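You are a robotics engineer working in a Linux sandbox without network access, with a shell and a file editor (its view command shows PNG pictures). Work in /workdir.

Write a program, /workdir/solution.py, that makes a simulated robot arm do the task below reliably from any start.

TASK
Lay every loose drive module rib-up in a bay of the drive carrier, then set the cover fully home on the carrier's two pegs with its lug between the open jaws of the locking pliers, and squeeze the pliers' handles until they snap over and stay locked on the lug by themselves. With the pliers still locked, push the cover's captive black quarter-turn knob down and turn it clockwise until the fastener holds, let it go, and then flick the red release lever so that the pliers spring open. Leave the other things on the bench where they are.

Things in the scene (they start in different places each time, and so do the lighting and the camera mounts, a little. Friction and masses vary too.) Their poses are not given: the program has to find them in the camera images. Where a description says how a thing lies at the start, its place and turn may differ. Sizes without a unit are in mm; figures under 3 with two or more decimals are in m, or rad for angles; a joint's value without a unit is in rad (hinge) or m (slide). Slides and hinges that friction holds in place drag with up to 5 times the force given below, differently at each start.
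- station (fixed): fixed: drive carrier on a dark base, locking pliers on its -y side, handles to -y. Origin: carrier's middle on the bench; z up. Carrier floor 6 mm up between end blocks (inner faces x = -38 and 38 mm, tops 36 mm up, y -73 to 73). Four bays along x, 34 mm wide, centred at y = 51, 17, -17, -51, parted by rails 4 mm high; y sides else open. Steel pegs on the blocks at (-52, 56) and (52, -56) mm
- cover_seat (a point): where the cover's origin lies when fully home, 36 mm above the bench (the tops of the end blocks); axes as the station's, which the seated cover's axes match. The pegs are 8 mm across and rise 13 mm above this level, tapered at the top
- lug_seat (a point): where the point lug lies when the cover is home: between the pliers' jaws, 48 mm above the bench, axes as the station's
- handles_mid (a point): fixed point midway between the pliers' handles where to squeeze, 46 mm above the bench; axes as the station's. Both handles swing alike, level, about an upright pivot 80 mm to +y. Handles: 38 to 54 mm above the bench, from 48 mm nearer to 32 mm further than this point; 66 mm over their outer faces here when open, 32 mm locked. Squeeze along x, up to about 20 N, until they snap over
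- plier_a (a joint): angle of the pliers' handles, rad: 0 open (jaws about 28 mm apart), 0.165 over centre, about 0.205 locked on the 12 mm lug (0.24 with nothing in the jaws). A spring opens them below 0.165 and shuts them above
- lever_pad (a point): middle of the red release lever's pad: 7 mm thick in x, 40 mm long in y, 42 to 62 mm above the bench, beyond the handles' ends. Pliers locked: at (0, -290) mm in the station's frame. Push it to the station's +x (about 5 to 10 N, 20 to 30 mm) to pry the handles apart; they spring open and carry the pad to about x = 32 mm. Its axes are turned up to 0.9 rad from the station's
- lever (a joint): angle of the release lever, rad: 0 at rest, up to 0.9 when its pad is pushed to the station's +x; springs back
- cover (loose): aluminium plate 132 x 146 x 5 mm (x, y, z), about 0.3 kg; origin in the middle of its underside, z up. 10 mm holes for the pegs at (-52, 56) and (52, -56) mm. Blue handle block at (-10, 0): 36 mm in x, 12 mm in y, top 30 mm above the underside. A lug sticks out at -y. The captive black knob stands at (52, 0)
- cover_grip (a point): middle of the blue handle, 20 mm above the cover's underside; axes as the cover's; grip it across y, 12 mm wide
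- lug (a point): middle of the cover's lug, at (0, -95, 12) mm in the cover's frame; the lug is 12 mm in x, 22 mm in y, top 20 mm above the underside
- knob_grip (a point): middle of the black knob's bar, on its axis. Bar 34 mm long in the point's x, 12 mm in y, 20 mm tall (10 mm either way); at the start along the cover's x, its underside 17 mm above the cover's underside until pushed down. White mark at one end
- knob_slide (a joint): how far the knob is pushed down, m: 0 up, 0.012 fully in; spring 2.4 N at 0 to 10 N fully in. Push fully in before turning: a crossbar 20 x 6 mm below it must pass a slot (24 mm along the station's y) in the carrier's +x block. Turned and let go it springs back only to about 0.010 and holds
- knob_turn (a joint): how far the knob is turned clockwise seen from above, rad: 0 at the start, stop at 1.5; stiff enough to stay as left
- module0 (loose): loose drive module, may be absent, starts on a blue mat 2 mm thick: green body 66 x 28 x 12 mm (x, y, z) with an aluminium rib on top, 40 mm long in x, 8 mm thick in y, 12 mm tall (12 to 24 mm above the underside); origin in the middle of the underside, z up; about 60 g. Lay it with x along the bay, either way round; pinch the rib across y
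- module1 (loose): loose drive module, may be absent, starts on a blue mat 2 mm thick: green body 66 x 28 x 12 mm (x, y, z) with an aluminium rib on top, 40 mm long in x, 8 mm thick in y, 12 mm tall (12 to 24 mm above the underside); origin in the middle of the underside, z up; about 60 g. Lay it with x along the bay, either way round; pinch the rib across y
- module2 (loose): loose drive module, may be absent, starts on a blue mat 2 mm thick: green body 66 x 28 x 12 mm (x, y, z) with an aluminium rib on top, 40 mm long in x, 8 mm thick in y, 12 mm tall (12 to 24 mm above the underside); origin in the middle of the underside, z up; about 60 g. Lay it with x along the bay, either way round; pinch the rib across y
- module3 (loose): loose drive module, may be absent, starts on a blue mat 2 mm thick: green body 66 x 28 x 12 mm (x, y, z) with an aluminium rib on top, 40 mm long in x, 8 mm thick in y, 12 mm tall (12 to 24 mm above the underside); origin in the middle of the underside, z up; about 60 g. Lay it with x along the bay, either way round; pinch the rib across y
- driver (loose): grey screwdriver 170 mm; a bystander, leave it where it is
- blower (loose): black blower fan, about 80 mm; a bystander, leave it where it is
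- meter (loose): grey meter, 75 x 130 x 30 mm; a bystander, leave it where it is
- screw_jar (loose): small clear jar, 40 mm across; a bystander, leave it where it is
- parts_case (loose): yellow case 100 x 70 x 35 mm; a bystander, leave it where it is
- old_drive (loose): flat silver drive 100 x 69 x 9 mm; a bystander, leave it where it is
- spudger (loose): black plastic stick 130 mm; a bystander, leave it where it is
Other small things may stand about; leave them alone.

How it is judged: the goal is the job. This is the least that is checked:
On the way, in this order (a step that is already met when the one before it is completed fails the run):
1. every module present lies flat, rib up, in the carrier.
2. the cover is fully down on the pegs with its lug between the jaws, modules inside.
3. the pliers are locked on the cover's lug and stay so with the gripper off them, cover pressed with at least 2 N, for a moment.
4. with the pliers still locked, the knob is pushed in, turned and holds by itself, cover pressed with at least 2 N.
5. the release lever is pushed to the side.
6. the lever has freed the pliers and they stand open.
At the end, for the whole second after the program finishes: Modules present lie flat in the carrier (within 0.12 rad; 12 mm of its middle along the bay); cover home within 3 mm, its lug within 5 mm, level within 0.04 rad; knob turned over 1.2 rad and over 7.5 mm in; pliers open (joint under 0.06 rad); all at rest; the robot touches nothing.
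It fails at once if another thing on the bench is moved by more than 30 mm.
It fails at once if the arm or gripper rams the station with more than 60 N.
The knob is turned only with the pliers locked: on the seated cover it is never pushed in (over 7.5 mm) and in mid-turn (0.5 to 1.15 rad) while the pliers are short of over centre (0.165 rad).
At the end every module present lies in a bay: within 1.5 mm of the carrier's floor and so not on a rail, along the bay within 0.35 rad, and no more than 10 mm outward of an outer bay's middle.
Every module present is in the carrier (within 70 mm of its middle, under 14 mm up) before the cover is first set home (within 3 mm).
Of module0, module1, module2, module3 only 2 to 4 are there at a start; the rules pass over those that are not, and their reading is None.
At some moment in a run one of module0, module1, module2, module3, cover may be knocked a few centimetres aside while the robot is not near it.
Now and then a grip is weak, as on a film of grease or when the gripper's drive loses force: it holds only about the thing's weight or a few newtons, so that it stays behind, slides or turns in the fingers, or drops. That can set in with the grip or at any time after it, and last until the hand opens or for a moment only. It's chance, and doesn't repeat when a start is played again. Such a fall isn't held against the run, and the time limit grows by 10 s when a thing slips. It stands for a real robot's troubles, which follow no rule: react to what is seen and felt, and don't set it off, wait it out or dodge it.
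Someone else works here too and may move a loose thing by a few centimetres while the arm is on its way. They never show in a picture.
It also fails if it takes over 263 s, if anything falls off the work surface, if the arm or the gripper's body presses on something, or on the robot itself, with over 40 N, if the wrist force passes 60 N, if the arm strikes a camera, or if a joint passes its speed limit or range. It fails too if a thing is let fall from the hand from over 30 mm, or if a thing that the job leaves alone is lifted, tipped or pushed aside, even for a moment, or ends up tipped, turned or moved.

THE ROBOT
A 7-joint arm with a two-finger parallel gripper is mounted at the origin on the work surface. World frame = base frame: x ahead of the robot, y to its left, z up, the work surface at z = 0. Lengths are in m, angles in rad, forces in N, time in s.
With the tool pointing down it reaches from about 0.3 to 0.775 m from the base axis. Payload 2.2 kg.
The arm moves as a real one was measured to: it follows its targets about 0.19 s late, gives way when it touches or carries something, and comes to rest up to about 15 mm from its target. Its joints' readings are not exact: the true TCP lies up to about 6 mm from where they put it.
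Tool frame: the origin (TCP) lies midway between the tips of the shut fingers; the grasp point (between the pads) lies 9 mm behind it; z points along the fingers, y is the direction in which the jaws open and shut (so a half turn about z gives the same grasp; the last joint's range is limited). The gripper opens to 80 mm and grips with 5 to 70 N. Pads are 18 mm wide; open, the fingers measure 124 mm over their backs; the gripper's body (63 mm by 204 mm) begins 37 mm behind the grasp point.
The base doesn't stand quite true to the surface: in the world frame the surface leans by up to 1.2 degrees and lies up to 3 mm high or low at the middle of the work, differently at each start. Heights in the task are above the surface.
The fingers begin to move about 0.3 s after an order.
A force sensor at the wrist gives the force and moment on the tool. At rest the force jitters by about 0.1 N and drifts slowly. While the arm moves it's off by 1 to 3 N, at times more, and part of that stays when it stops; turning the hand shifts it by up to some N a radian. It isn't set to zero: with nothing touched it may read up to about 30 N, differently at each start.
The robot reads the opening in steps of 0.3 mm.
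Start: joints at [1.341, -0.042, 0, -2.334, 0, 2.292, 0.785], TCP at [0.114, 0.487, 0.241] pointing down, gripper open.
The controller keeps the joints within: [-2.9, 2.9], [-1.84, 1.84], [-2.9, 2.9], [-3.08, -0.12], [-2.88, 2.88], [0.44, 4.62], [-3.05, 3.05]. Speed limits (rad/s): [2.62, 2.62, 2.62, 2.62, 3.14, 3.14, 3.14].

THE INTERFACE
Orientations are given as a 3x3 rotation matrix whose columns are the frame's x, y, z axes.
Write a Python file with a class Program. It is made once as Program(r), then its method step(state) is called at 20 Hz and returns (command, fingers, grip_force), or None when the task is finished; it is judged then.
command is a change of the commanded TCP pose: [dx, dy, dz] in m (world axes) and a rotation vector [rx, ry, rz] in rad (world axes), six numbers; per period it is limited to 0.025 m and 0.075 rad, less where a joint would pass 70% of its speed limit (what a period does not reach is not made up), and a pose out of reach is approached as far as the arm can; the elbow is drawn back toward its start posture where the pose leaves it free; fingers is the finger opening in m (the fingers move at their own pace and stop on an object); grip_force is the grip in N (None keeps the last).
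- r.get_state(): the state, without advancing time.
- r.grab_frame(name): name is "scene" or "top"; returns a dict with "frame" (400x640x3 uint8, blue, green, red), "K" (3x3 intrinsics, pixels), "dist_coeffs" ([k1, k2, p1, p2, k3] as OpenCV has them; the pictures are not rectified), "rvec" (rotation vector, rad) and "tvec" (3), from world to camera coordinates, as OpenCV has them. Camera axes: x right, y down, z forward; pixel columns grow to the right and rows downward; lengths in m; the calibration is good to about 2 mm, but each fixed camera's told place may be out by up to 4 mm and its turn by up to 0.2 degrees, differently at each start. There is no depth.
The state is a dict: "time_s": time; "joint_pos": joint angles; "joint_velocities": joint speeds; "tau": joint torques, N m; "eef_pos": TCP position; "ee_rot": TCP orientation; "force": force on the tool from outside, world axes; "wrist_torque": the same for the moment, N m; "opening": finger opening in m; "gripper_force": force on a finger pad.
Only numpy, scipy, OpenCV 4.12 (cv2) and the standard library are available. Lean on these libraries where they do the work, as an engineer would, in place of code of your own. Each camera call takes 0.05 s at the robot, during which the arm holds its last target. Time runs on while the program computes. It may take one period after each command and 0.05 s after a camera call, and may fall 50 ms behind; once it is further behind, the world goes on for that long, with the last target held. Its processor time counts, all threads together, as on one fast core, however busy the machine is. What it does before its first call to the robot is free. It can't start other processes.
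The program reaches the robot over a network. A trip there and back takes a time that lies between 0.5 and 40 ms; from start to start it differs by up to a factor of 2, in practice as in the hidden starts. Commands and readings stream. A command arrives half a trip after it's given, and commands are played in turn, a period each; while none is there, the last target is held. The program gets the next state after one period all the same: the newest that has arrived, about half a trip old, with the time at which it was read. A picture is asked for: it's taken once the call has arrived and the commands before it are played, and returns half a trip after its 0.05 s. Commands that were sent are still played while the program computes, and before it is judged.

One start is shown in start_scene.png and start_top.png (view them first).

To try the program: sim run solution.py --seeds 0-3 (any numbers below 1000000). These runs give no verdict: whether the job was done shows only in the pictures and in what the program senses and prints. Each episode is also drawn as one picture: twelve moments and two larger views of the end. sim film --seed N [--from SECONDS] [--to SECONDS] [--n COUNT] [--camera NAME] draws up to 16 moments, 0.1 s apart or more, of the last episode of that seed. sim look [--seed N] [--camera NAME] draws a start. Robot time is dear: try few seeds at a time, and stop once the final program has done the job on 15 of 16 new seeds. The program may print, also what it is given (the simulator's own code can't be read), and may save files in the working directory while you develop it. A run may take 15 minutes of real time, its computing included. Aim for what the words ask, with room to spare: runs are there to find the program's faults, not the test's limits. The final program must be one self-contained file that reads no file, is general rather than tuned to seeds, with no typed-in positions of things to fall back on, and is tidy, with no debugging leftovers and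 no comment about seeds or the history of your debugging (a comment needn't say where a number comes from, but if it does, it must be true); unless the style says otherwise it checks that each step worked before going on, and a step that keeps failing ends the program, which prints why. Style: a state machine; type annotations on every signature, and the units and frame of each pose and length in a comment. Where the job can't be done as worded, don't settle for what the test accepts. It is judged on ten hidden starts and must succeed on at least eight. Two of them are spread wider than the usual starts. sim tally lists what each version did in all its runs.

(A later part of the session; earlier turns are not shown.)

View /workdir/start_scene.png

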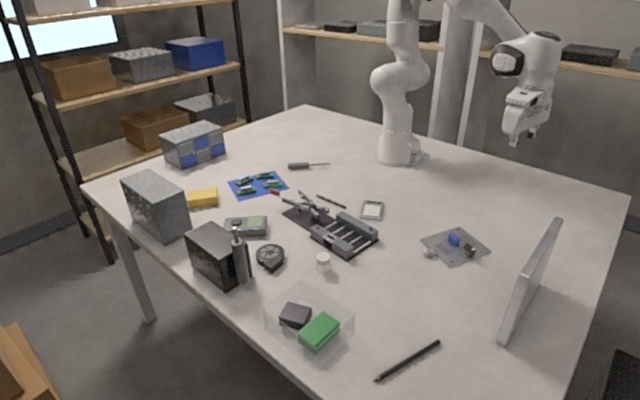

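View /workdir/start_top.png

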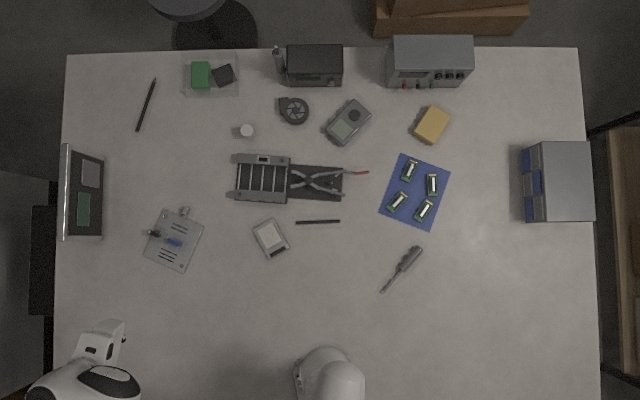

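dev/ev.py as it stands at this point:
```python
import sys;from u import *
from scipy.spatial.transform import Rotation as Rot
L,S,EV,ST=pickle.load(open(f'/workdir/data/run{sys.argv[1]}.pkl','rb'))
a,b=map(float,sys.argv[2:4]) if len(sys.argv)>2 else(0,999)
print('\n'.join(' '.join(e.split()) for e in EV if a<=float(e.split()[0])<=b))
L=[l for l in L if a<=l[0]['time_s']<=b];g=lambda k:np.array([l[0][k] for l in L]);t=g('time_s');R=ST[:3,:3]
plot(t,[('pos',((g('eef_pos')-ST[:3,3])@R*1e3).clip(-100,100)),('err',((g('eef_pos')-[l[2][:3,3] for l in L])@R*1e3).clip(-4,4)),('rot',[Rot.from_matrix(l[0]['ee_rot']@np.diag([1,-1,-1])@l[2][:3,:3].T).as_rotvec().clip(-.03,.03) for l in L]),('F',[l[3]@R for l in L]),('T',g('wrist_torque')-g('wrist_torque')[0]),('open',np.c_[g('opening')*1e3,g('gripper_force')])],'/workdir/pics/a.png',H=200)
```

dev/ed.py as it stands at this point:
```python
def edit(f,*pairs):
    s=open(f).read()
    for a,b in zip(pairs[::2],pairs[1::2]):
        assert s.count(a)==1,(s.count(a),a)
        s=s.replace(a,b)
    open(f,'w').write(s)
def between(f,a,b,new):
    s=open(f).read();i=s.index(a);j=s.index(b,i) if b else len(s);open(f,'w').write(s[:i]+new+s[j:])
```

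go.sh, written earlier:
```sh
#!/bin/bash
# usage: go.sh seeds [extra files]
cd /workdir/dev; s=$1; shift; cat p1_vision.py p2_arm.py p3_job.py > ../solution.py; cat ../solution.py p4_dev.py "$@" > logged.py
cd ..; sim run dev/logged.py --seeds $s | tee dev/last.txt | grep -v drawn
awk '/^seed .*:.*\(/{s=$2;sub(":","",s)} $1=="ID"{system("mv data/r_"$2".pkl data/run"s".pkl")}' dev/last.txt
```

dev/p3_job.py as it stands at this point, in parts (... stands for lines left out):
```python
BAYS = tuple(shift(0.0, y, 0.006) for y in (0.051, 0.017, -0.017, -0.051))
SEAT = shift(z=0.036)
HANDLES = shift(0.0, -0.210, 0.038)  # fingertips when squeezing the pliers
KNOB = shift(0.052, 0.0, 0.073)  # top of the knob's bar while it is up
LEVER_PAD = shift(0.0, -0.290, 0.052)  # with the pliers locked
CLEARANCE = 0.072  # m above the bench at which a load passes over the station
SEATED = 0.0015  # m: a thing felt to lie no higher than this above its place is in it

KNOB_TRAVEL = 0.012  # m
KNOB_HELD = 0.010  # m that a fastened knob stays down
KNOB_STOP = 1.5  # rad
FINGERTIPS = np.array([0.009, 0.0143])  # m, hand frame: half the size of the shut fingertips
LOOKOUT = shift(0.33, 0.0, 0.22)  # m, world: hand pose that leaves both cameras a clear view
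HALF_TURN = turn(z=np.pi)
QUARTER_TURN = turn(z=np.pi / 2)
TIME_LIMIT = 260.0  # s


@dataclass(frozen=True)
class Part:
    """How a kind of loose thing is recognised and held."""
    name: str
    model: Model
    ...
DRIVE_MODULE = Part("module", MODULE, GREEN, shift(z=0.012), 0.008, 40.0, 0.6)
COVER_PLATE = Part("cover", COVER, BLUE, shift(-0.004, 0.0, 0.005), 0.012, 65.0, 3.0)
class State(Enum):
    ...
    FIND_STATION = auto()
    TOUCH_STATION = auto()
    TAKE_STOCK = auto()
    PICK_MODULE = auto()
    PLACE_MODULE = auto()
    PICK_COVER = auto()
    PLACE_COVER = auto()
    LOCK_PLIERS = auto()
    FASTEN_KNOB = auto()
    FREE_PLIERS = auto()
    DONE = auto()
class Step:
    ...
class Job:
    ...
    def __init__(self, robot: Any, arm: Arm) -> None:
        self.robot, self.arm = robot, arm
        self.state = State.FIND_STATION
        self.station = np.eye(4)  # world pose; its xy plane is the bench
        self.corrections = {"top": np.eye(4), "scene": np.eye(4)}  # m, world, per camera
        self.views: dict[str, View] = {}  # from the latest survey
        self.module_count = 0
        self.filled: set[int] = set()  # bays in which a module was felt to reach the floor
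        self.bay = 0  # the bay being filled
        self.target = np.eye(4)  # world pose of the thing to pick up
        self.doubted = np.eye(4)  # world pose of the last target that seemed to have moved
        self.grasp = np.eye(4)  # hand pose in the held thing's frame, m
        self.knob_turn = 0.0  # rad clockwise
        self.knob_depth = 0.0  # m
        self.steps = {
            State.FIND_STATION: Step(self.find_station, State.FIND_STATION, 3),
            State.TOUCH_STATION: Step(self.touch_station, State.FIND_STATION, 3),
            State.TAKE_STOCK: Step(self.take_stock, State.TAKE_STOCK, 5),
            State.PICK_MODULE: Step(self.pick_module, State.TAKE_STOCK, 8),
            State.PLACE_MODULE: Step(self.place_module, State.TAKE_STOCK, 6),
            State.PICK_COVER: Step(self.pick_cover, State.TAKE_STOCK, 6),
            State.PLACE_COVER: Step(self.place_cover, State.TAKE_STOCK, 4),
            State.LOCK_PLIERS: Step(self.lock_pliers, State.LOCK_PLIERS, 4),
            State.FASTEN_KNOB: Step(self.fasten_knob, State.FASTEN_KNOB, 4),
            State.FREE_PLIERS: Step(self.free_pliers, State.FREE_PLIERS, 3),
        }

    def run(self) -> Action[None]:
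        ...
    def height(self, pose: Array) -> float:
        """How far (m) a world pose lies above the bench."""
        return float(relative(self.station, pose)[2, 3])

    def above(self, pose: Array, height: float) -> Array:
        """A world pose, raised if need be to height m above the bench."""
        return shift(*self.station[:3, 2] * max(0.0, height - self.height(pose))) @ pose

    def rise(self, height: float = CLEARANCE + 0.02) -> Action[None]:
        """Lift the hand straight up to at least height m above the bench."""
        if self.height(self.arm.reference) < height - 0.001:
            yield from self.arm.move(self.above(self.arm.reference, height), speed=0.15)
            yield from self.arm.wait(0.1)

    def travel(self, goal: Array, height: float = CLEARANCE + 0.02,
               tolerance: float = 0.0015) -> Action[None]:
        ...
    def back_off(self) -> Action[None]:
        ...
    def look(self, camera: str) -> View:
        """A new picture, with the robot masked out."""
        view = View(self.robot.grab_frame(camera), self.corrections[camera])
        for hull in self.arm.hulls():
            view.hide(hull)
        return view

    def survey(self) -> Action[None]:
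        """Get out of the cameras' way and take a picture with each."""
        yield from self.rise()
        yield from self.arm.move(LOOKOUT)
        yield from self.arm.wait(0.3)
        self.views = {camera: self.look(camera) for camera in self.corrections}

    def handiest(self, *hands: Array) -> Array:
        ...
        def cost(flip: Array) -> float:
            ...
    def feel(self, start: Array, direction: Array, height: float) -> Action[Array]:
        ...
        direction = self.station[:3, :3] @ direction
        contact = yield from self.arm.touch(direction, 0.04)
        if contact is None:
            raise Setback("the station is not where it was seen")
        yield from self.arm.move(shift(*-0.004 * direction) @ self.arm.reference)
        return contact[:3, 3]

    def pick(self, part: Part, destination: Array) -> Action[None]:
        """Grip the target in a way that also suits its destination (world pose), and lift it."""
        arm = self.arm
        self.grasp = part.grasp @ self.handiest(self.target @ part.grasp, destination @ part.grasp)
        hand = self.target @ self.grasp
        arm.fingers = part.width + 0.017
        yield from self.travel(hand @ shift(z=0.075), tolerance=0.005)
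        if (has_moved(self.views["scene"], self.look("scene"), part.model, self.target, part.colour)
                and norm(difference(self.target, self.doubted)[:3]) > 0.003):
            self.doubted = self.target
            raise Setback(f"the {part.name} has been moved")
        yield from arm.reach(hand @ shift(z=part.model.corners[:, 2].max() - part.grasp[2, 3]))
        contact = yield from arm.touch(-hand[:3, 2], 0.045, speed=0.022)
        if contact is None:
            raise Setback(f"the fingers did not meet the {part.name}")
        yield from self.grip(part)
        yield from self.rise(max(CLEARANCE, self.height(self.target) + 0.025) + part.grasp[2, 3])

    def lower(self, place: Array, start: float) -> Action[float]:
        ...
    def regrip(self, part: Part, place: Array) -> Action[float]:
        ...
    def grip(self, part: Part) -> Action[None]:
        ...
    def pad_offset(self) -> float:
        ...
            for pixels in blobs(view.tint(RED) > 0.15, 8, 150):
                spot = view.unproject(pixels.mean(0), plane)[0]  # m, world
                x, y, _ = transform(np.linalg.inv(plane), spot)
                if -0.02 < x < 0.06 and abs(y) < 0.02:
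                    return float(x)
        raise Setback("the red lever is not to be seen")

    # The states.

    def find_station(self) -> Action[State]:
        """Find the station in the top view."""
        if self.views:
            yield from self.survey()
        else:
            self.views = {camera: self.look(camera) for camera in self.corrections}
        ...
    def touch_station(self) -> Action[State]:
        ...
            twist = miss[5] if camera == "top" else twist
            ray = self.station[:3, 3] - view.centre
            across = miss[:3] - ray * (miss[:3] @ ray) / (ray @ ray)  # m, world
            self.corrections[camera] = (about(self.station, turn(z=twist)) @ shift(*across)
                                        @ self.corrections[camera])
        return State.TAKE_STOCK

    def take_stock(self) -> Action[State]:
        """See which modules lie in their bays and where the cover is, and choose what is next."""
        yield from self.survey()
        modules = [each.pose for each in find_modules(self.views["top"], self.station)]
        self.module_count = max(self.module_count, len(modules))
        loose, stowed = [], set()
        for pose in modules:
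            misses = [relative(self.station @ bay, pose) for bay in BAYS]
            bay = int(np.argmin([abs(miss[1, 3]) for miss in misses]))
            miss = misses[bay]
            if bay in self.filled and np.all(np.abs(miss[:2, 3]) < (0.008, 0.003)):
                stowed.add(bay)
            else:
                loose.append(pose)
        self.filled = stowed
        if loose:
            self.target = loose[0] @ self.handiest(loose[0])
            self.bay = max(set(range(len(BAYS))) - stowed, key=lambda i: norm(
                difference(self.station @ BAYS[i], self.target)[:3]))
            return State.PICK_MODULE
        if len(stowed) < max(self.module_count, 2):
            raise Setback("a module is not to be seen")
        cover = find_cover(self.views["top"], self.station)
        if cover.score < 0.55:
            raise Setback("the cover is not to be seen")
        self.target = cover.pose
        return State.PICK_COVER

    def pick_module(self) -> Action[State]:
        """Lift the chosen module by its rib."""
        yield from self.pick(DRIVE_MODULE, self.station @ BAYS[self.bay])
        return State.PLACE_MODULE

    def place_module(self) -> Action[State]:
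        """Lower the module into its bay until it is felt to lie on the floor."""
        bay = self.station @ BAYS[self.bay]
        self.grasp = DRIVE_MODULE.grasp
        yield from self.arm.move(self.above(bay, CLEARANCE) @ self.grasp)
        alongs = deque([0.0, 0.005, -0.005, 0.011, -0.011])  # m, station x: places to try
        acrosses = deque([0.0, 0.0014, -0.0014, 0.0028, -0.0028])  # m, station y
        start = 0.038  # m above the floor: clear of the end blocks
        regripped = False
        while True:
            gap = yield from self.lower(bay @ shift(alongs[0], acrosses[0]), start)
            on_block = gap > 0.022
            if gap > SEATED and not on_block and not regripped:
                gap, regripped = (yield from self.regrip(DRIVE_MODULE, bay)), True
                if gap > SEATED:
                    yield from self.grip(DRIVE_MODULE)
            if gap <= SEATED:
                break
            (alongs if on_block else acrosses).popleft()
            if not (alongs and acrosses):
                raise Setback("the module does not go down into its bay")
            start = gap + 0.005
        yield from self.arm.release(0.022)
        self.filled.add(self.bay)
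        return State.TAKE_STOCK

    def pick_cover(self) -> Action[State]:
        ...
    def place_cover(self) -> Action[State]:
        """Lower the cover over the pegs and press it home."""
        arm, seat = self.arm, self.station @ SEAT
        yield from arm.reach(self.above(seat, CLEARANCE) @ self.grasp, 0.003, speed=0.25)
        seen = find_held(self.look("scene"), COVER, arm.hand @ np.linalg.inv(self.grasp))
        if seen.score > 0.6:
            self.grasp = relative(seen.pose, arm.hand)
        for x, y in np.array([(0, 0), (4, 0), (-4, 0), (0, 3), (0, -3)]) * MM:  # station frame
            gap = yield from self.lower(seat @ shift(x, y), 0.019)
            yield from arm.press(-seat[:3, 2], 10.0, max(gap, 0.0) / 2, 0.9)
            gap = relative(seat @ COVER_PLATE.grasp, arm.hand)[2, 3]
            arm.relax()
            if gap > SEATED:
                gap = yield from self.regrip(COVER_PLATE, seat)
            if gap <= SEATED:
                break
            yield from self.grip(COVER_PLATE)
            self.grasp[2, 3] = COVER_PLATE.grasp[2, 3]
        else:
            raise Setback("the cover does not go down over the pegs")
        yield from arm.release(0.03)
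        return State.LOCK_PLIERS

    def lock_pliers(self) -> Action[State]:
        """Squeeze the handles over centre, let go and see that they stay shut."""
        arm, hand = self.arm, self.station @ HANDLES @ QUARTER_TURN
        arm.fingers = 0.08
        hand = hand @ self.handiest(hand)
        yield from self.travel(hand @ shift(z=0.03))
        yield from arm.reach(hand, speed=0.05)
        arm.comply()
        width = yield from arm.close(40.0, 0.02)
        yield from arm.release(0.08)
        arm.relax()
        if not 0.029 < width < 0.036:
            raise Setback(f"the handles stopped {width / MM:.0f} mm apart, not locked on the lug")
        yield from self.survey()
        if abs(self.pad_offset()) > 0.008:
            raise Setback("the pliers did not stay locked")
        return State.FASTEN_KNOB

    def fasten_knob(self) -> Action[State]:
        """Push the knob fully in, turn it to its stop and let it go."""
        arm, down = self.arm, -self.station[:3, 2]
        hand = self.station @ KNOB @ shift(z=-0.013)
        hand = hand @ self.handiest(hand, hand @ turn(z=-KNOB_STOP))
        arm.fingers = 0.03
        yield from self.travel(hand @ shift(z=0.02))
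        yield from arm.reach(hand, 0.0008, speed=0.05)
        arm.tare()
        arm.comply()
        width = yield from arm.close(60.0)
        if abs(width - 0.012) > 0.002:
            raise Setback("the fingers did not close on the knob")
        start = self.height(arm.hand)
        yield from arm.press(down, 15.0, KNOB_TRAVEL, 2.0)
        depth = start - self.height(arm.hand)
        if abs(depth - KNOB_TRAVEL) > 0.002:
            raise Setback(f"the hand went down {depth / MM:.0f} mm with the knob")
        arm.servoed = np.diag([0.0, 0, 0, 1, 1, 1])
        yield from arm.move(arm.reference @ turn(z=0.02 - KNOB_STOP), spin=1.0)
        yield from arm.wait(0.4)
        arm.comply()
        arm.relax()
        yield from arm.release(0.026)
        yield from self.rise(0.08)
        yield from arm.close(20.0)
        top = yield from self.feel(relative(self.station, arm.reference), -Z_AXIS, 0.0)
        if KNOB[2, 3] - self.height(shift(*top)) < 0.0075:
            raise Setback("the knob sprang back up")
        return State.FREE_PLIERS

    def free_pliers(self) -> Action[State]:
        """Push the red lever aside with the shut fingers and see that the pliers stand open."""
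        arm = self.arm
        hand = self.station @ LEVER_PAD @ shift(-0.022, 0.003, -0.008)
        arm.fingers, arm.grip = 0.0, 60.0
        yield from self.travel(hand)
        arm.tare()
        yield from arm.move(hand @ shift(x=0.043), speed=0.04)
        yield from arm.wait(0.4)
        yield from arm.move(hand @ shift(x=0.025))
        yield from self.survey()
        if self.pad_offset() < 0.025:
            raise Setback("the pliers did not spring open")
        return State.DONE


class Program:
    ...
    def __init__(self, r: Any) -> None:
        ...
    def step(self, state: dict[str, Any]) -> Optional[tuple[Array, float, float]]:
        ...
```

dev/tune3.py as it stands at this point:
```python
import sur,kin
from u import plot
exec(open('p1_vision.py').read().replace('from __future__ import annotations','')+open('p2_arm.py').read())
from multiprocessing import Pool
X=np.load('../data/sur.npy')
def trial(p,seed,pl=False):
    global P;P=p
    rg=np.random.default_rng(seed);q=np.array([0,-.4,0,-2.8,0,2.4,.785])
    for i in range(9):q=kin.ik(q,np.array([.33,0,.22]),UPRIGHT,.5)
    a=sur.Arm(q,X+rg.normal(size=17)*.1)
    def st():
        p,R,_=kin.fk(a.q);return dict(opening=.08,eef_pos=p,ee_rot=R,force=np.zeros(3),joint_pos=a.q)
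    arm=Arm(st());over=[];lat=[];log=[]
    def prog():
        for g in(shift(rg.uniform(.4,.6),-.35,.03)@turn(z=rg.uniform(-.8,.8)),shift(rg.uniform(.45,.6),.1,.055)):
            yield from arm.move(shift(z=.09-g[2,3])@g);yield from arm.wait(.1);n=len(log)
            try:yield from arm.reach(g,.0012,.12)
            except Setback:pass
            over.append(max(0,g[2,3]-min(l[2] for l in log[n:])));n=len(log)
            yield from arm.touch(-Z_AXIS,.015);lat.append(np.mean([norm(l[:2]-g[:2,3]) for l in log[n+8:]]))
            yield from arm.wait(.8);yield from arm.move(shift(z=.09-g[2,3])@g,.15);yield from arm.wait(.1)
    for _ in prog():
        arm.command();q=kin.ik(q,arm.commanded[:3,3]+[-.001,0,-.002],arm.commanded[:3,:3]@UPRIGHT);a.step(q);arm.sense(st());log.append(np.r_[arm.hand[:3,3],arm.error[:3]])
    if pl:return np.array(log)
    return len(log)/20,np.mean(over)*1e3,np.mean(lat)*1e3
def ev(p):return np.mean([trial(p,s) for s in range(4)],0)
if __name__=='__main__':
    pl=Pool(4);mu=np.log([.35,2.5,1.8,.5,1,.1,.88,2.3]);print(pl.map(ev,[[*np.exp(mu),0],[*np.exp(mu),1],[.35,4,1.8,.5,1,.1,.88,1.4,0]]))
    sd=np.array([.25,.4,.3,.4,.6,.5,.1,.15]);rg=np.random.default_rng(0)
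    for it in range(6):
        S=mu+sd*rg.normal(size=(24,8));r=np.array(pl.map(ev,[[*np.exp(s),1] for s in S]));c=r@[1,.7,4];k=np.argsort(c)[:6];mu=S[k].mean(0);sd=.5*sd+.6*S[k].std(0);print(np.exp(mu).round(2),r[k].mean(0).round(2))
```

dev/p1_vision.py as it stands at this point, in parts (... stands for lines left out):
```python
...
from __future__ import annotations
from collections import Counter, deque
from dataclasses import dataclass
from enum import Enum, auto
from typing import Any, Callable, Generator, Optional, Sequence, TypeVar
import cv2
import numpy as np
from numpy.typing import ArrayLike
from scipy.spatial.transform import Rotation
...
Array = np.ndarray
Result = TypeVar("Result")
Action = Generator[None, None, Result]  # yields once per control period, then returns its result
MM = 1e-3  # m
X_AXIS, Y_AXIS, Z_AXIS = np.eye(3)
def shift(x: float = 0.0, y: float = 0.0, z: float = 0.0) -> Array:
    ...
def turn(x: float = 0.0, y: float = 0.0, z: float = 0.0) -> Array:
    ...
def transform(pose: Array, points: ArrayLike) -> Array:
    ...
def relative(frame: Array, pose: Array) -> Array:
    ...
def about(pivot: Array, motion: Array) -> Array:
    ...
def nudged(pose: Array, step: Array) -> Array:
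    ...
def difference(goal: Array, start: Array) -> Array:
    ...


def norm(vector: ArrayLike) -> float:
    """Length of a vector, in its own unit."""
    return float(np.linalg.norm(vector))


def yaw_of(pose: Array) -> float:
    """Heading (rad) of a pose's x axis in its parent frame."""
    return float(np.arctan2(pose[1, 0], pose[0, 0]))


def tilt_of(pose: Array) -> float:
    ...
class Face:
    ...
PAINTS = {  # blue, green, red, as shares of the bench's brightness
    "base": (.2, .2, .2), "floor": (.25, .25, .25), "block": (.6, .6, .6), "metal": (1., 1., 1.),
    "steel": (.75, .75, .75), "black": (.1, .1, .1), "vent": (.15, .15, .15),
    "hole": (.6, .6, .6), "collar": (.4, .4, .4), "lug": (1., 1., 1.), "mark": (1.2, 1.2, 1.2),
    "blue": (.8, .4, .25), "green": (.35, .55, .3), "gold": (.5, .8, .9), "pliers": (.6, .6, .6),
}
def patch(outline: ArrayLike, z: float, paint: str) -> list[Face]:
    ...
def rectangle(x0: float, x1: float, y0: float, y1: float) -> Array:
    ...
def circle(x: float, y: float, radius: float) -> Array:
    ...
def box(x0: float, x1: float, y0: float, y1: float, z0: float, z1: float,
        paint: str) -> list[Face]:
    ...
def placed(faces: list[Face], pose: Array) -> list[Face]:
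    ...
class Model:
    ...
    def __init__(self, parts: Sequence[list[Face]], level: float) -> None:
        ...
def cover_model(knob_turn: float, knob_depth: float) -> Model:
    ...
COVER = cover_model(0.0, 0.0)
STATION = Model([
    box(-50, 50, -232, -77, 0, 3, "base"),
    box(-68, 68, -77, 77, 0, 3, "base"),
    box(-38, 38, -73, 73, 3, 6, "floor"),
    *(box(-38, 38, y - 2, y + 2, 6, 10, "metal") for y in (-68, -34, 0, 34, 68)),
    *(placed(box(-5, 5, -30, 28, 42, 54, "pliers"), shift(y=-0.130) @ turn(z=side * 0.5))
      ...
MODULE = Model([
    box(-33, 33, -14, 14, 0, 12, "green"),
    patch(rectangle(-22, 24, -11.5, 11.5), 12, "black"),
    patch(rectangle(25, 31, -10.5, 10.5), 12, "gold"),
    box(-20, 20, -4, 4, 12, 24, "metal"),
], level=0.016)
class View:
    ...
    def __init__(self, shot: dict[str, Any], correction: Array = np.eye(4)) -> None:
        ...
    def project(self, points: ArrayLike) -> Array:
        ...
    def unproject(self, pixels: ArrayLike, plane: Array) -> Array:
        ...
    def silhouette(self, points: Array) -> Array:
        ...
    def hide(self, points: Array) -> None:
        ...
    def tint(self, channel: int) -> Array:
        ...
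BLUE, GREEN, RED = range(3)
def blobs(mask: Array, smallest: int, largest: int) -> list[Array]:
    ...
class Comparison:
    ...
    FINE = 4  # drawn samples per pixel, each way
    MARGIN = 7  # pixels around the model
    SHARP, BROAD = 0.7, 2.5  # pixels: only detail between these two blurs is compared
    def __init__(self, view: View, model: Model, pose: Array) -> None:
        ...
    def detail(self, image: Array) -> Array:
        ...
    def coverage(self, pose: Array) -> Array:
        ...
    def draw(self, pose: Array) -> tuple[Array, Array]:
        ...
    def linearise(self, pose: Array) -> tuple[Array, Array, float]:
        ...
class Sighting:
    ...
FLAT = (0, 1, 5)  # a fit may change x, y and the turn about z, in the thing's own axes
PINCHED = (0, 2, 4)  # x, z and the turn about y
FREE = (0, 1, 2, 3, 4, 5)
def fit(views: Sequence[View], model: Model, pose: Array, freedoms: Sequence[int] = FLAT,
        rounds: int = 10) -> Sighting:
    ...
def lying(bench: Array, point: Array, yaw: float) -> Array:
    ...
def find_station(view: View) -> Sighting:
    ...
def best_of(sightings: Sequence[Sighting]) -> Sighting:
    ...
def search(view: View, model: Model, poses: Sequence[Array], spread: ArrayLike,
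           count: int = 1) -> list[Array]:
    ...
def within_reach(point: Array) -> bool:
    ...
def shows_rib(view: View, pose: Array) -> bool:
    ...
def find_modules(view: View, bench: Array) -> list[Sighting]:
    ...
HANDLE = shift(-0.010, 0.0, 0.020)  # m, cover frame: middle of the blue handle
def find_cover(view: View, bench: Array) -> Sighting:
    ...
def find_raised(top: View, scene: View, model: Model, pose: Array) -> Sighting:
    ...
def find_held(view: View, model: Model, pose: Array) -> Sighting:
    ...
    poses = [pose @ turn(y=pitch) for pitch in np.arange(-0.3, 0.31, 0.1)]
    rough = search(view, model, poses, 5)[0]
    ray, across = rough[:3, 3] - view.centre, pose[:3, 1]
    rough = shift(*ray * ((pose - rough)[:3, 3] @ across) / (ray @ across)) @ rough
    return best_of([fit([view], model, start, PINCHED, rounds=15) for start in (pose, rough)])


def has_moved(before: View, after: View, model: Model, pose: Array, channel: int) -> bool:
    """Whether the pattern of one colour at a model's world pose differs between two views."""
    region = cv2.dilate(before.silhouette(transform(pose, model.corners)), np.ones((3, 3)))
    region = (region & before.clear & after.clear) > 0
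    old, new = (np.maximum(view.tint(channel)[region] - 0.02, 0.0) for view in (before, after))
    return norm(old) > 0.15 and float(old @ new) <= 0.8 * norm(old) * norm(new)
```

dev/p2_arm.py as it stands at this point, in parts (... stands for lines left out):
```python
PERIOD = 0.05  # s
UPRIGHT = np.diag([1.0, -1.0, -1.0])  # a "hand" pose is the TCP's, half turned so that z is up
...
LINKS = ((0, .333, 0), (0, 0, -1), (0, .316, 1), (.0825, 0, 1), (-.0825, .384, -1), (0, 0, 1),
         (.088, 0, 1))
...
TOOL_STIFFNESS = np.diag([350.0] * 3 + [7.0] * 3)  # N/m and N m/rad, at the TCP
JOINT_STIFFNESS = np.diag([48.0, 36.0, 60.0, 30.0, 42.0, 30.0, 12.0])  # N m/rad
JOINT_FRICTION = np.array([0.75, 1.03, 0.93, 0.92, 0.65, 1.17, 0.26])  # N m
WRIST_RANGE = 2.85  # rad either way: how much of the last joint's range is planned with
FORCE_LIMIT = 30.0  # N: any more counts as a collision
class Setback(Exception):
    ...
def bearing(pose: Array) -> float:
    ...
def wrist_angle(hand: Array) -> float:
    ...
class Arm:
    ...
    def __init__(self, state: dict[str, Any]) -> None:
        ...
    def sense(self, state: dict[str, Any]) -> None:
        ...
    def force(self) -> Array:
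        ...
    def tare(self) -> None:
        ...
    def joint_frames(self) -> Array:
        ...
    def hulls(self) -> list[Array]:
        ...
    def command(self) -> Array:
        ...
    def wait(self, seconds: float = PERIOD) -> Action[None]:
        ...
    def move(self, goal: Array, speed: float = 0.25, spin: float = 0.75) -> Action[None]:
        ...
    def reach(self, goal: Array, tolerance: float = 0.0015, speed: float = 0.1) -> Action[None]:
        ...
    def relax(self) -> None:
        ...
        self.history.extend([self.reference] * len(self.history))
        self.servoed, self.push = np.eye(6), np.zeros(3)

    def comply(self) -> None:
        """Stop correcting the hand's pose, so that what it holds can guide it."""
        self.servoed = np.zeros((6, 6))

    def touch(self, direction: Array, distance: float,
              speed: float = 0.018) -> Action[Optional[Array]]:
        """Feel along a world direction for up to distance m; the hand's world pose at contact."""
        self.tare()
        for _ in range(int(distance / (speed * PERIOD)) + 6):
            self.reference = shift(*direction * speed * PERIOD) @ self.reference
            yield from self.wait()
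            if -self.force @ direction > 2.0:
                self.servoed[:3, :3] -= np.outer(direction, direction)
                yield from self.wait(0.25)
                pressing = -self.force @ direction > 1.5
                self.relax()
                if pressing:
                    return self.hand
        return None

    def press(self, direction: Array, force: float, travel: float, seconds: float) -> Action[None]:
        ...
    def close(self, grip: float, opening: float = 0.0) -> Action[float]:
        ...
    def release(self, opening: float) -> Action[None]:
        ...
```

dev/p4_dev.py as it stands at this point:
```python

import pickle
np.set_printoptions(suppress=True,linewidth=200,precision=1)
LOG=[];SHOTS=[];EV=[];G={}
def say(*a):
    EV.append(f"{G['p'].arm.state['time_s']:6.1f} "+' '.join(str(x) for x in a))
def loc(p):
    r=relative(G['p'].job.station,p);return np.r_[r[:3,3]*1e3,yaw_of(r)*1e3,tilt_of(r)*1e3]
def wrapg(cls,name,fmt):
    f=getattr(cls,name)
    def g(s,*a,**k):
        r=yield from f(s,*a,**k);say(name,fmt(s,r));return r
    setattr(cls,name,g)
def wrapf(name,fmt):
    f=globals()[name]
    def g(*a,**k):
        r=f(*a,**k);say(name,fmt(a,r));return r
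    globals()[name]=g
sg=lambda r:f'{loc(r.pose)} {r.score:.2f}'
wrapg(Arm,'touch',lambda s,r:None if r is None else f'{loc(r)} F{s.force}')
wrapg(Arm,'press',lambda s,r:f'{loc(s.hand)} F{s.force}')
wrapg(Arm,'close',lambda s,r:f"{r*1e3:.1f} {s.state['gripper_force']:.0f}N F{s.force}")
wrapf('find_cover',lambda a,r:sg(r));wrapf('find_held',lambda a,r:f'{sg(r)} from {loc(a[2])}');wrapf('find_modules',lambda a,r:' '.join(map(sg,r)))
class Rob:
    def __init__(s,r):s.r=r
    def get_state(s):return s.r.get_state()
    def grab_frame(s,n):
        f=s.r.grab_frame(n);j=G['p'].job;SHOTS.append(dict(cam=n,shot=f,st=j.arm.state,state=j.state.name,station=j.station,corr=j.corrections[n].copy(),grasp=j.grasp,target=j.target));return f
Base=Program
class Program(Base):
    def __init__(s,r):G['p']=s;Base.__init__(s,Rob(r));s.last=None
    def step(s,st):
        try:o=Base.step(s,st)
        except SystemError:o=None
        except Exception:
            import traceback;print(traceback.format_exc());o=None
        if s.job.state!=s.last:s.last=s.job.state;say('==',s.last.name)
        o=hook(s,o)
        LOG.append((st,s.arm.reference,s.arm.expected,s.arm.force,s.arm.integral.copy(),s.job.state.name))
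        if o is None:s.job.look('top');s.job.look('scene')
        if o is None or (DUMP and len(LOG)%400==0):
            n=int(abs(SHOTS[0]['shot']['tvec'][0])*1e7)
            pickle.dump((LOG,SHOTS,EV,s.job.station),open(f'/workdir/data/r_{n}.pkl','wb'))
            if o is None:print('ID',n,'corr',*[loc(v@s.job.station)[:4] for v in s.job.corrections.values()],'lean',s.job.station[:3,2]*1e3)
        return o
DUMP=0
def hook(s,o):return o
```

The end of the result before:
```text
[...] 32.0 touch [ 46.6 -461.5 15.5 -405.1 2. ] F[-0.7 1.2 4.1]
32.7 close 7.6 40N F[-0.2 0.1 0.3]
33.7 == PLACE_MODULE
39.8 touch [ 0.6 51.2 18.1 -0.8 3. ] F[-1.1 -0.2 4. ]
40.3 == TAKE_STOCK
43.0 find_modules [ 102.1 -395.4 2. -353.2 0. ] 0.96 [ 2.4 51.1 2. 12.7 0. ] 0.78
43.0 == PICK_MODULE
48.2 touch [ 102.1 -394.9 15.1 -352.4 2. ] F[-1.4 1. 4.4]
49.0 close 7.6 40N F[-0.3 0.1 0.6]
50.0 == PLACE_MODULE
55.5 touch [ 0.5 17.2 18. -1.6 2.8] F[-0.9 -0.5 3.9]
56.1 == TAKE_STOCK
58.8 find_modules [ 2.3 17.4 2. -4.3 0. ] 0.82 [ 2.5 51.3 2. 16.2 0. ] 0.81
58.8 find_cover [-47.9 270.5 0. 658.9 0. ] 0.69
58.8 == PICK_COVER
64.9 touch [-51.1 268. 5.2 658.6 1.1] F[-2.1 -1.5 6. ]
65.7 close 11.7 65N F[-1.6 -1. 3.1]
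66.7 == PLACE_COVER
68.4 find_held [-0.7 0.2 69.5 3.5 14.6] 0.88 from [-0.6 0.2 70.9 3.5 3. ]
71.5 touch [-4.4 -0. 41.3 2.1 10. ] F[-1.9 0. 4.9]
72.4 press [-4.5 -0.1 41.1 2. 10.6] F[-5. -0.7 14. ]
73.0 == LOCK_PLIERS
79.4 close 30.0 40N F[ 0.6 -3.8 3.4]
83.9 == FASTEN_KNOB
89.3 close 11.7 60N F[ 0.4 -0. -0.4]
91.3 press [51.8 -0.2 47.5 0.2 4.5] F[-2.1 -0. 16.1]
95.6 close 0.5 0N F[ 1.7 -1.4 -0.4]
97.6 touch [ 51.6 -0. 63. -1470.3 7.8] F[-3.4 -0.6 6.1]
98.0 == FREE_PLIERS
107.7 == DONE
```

```bash
cd /workdir/dev; python3 ev.py 10 72 110 >/dev/null; cp $(grep -o '/workdir/pics/film.*png' last.txt) ../pics/b.png
```

View /workdir/pics/a.png

View /workdir/pics/b.png

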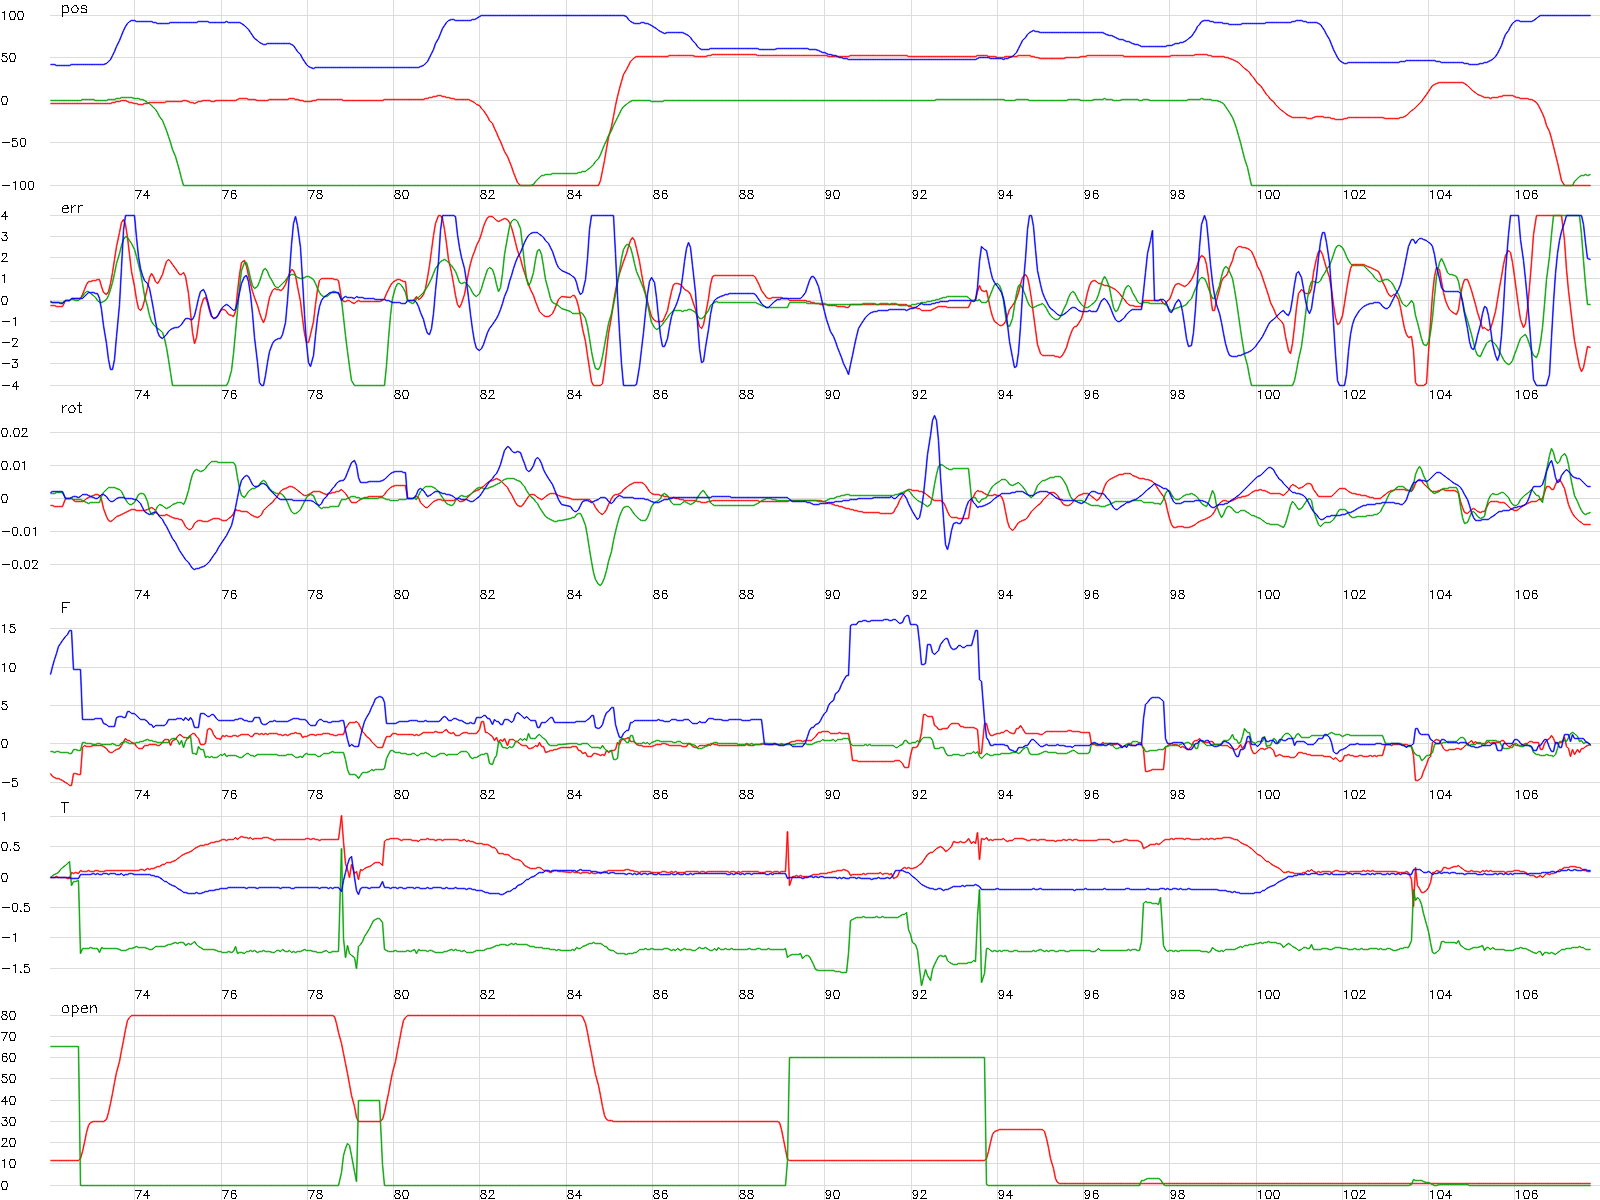

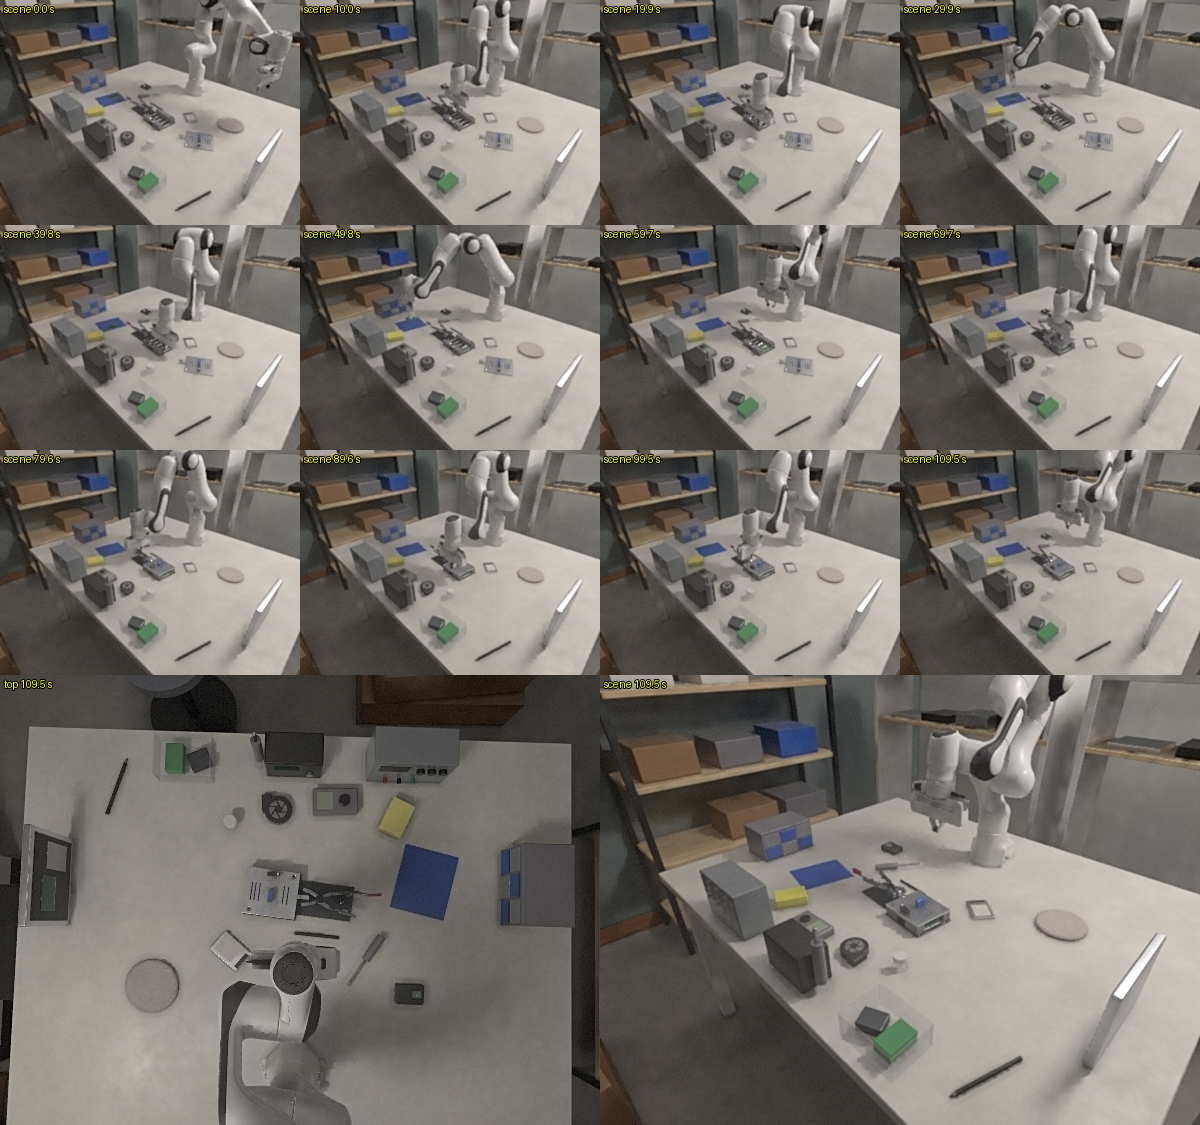

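```bash
cd /workdir/dev; python3 - <<'E'
from ed import *
f='p3_job.py'
edit(f,'''LOOKOUT = shift(0.33, 0.0, 0.22)  # m, world: hand pose that leaves both cameras a clear view
''','''# Hand poses (m, world) that leave the cameras a clear view; each hides another bit of the bench.
LOOKOUTS = tuple(turn(z=angle) @ shift(0.31, 0.0, 0.24) for angle in (0.0, 1.1, -1.1))
''','TIME_LIMIT = 260.0  # s\n','',
'''    def survey(self) -> Action[None]:''','''    def survey(self, lookout: Array = LOOKOUTS[0]) -> Action[None]:''','self.arm.move(LOOKOUT)','self.arm.move(lookout)',
'''Get out of the cameras' way and take a picture with each.''','''Move the hand aside to a world pose and take a picture with each camera.''',
'''        self.knob_turn = 0.0  # rad clockwise
        self.knob_depth = 0.0  # m
''','''        self.knob_touched = False
''',
'''    def rise(self''','''    def on_station(self, pose: Array, margin: float) -> bool:
        """Whether a world pose lies over the carrier or the pliers, or within margin m of them."""
        x, y = relative(self.station, pose)[:2, 3]
        return bool(abs(x) < 0.066 + margin and -0.250 - margin < y < 0.073 + margin)

    def rise(self''',
'''        yield from arm.reach(hand @ shift(z=part.model.corners[:, 2].max() - part.grasp[2, 3]))
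        contact = yield from arm.touch(-hand[:3, 2], 0.045, speed=0.022)
''','''        sight = self.views["top"].centre - hand[:3, 3]
        line = sight / norm(sight) if doubt else hand[:3, 2]
        start = part.model.corners[:, 2].max() - part.grasp[2, 3] + 0.005 + doubt  # m
        yield from arm.reach(shift(*line * start) @ hand, tolerance=0.002)
        contact = yield from arm.touch(-line, start + 0.015, speed=0.022)
''','''    def pick(self, part: Part, destination: Array) -> Action[None]:
        """Grip the target in a way that also suits its destination (world pose), and lift it."""''',
'''    def pick(self, part: Part, destination: Array, doubt: float = 0.0) -> Action[None]:
        """Grip the target in a way that also suits its destination (world pose), and lift it.

        If it may lie up to doubt m higher than thought, it is felt for along the line of sight.
        """''',
'''self.rise(max(CLEARANCE, self.height(self.target) + 0.025) + part.grasp[2, 3])''','''self.rise(max(CLEARANCE + part.grasp[2, 3], self.height(arm.hand) + 0.035))''',
'''        yield from self.pick(DRIVE_MODULE, self.station @ BAYS[self.bay])''','''        doubt = 0.055 if self.on_station(self.target, 0.015) else 0.0  # m
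        yield from self.pick(DRIVE_MODULE, self.station @ BAYS[self.bay], doubt)''',
'''        self.grasp = DRIVE_MODULE.grasp
''','''        self.grasp = DRIVE_MODULE.grasp @ self.handiest(bay)
''',
'''        yield from arm.release(0.03)
        return State.LOCK''','''        yield from arm.release(0.03)
        yield from self.survey()
        self.check_cover(COVER)
        return State.LOCK''',
'0.029 < width','0.0275 < width',
'''    # The states.
''','''    def check_cover(self, model: Model) -> Array:
        """The cover's world pose in the latest survey, which must show it home."""
        seen = fit([self.views["top"]], model, self.station @ SEAT)
        miss = difference(seen.pose, self.station @ SEAT)
        if seen.score < 0.5 or norm(miss[:3]) > 0.003 or norm(miss[3:]) > 0.04:
            raise Setback("the cover is not seen to lie home")
        return seen.pose

    def knob_depth(self) -> Action[float]:
        """Feel with the shut fingers how far (m) the knob stands pushed in."""
        yield from self.rise(0.08)
        yield from self.arm.close(20.0)
        yaw = yaw_of(relative(self.station, self.arm.reference))
        top = yield from self.feel(KNOB @ shift(z=0.007) @ turn(z=yaw), -Z_AXIS, 0.08)
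        return KNOB[2, 3] - self.height(shift(*top))

    def twist_knob(self, angle: float) -> Action[None]:
        """Turn the gripped knob clockwise by angle rad, letting it guide the hand's place."""
        arm = self.arm
        arm.servoed = np.diag([0.0, 0.0, 0.0, 1.0, 1.0, 1.0])
        yield from arm.move(arm.reference @ turn(z=-angle), spin=0.6)
        yield from arm.wait(0.4)
        arm.comply()

    def sort_modules(self) -> tuple[set[int], list[Array]]:
        """From the latest survey: the bays still filled, and the other modules' world poses."""
        stowed, loose = set(), []
        for seen in find_modules(self.views["top"], self.station):
            misses = [np.abs(relative(self.station @ bay, seen.pose)[:2, 3]) for bay in BAYS]  # m
            homes = {bay for bay in self.filled if np.all(misses[bay] < (0.010, 0.004))}
            stowed |= homes
            if not homes:
                loose.append(seen.pose)
        return stowed, loose

    # The states.
''')
between(f,'    def take_stock','    def pick_module','''    def take_stock(self) -> Action[State]:
        """See which modules lie in their bays and where the cover is, and choose what is next."""
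        for lookout in LOOKOUTS:
            yield from self.survey(lookout)
            top, scene = self.views["top"], self.views["scene"]
            stowed, loose = self.sort_modules()
            self.module_count = max(self.module_count, min(len(stowed) + len(loose), len(BAYS)))
            if loose and len(stowed) < len(BAYS):
                self.filled = stowed
                nearest = min(loose, key=lambda pose: distance(pose, self.station))
                self.target = nearest @ self.handiest(nearest)
                self.bay = max(set(range(len(BAYS))) - stowed,
                               key=lambda bay: distance(self.station @ BAYS[bay], nearest))
                return State.PICK_MODULE
            if len(self.filled) < self.module_count:
                continue
            cover = find_cover(top, self.station)
            if self.on_station(cover.pose, 0.075):
                cover = find_raised(top, scene, COVER, cover.pose)
            hides_bays = distance(cover.pose, self.station @ SEAT) < 0.16
            if cover.score > 0.55 and (hides_bays or len(stowed) == self.module_count):
                self.target = cover.pose
                return State.PICK_COVER
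        raise Setback("a module or the cover is not to be seen")

''')
edit(f,'self.module_count = 0','self.module_count = 2  # the most seen at once, and there are at least two','State.TAKE_STOCK, 5)','State.TAKE_STOCK, 2)')
between(f,'    def fasten_knob','    def free_pliers','''    def fasten_knob(self) -> Action[State]:
        """Push the knob fully in, turn it to its stop, let it go and check that it holds."""
        arm = self.arm
        angle = depth = 0.0  # rad and m: how an earlier try has left the knob
        if self.knob_touched:
            yield from self.survey()
            if abs(self.pad_offset()) > 0.008:
                return State.LOCK_PLIERS
            angle = find_knob_turn(self.views["top"], self.station @ SEAT)
            depth = (yield from self.knob_depth()) if angle > 0.15 else 0.0
        self.knob_touched = True
        hand = self.station @ KNOB @ shift(z=-0.013 - depth)
        hand = hand @ self.handiest(hand, hand @ turn(z=-KNOB_STOP)) @ turn(z=-angle)
        arm.fingers = 0.03
        yield from self.travel(hand @ shift(z=0.02))
        yield from arm.reach(hand, 0.001, speed=0.03)
        arm.tare()
        arm.comply()
        width = yield from arm.close(60.0)
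        if abs(width - 0.012) > 0.002:
            raise Setback("the fingers did not close on the knob")
        if angle > 0.0 and depth < KNOB_HELD:
            yield from self.twist_knob(-angle)
            angle = 0.0
        start = self.height(arm.hand) + depth
        yield from arm.press(-self.station[:3, 2], 17.0, KNOB_TRAVEL - depth, 2.0)
        depth = start - self.height(arm.hand)
        if not KNOB_TRAVEL - 0.001 < depth < KNOB_TRAVEL + 0.0025:
            raise Setback(f"the hand went down {depth / MM:.1f} mm with the knob")
        yield from self.twist_knob(KNOB_STOP - angle - 0.02)
        arm.relax()
        yield from arm.release(0.026)
        if (yield from self.knob_depth()) < KNOB_HELD:
            raise Setback("the knob sprang back up")
        yield from self.survey()
        if find_knob_turn(self.views["top"], self.station @ SEAT) < 1.32:
            raise Setback("the knob is not turned far enough")
        if abs(self.pad_offset()) > 0.008:
            raise Setback("the pliers have come open")
        return State.FREE_PLIERS

''')
edit(f,'KNOB_HELD = 0.010  # m that a fastened knob stays down','KNOB_HELD = 0.0085  # m: a fastened knob stays further in than this',
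'''    def check_cover(self, model: Model) -> Array:
        """The cover's world pose in the latest survey, which must show it home."""
        seen = fit([self.views["top"]], model,''','''    def check_cover(self) -> None:
        """Make sure that the latest survey shows the cover home."""
        seen = fit([self.views["top"]], COVER,''','''lie home")
        return seen.pose
''','''lie home")
''','check_cover(COVER)','check_cover()')
edit('p1_vision.py','def yaw_of','''def distance(one: Array, other: Array) -> float:
    """Distance (m) between the origins of two poses in the same frame."""
    return norm(one[:3, 3] - other[:3, 3])


def yaw_of''','def has_moved','''def find_knob_turn(view: View, cover: Array) -> float:
    """How far (rad, clockwise) the knob is turned on a cover near a world pose."""
    cover = fit([view], COVER, cover).pose
    angles = np.linspace(0.0, 1.5, 31)
    scores = [Comparison(view, cover_model(angle, 0.005), cover).linearise(cover)[2]
              for angle in angles]
    return float(angles[np.argmax(scores)])


def has_moved''')
edit(f,'norm(difference(self.target, self.doubted)[:3])','distance(self.target, self.doubted)')
edit('p2_arm.py','direction: Array, distance: float,','direction: Array, length: float,','up to distance m','up to length m','int(distance /','int(length /')
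edit('p4_dev.py',"wrapf('find_cover'","wrapf('find_knob_turn',lambda a,r:round(r,2));wrapf('find_raised',lambda a,r:sg(r));wrapf('find_cover'")
E
./go.sh 2-5
```

```text
seed 2: ran (147.87 s, 1.28 s of it while the program computed)
  peaks (forces smoothed over 0.04 s; joint_speed as a share of its limit): {'wrist_N': 28.42, 'joint_speed': 0.75}; upsets: ['cover was moved 19 mm at 15.1 s', 'cover knocked at 51.5 s']
  printed:
    84.4 s, PLACE_MODULE: the module does not go down into its bay
    115.6 s, PLACE_MODULE: the module does not go down into its bay
    130.2 s, PICK_MODULE: the hand could not get to its place
    138.0 s, TAKE_STOCK: a module or the cover is not to be seen
    145.6 s, TAKE_STOCK: a module or the cover is not to be seen
    Giving up: TAKE_STOCK failed 2 times (a module or the cover is not to be seen).
    ID 114629 corr [-1.7 -4.  -0.4 -7.3] [ 2.3 -6.9  4.8 -7.3] lean [ -9.3 -15.6 999.8]
seed 3: ran (143.12 s, 1.12 s of it while the program computed)
  peaks (forces smoothed over 0.04 s; joint_speed as a share of its limit): {'wrist_N': 19.4, 'joint_speed': 0.57}; upsets: ['cover was moved 25 mm at 1.4 s', 'cover knocked at 32.2 s']
  printed:
    Job done with 3 modules.
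    ID 123517 corr [ 2.9 -1.9  0.3 -8.8] [ 1.1 -4.1  2.3 -8.8] lean [-26.5  -6.1 999.6]
seed 4: ran (248.22 s, 2.05 s of it while the program computed)
  peaks (forces smoothed over 0.04 s; joint_speed as a share of its limit): {'wrist_N': 19.61, 'joint_speed': 0.56}
  printed:
    51.4 s, PICK_MODULE: the fingers did not close on the module
    96.8 s, PICK_MODULE: the load slipped from the fingers
    107.9 s, PICK_MODULE: the fingers did not close on the module
    155.8 s, PICK_MODULE: the fingers did not close on the module
    167.4 s, PICK_MODULE: the fingers did not close on the module
    Job done with 3 modules.
    ID 88261 corr [ 6.2 -0.4  0.5 -2.5] [ 3.6 -2.7 -0.8 -2.5] lean [   5.2    2.1 1000. ]
seed 5: ran (151.0 s, 1.11 s of it while the program computed)
  peaks (forces smoothed over 0.04 s; joint_speed as a share of its limit): {'wrist_N': 19.1, 'joint_speed': 0.53}; upsets: ['cover knocked at 54.2 s']
  printed:
    Job done with 4 modules.
    ID 58802 corr [ 3.7 -2.6 -0.1 -3.1] [ 0.9 -0.9 -0.1 -3.1] lean [ -5.3 -19.9 999.8]
4 run
```

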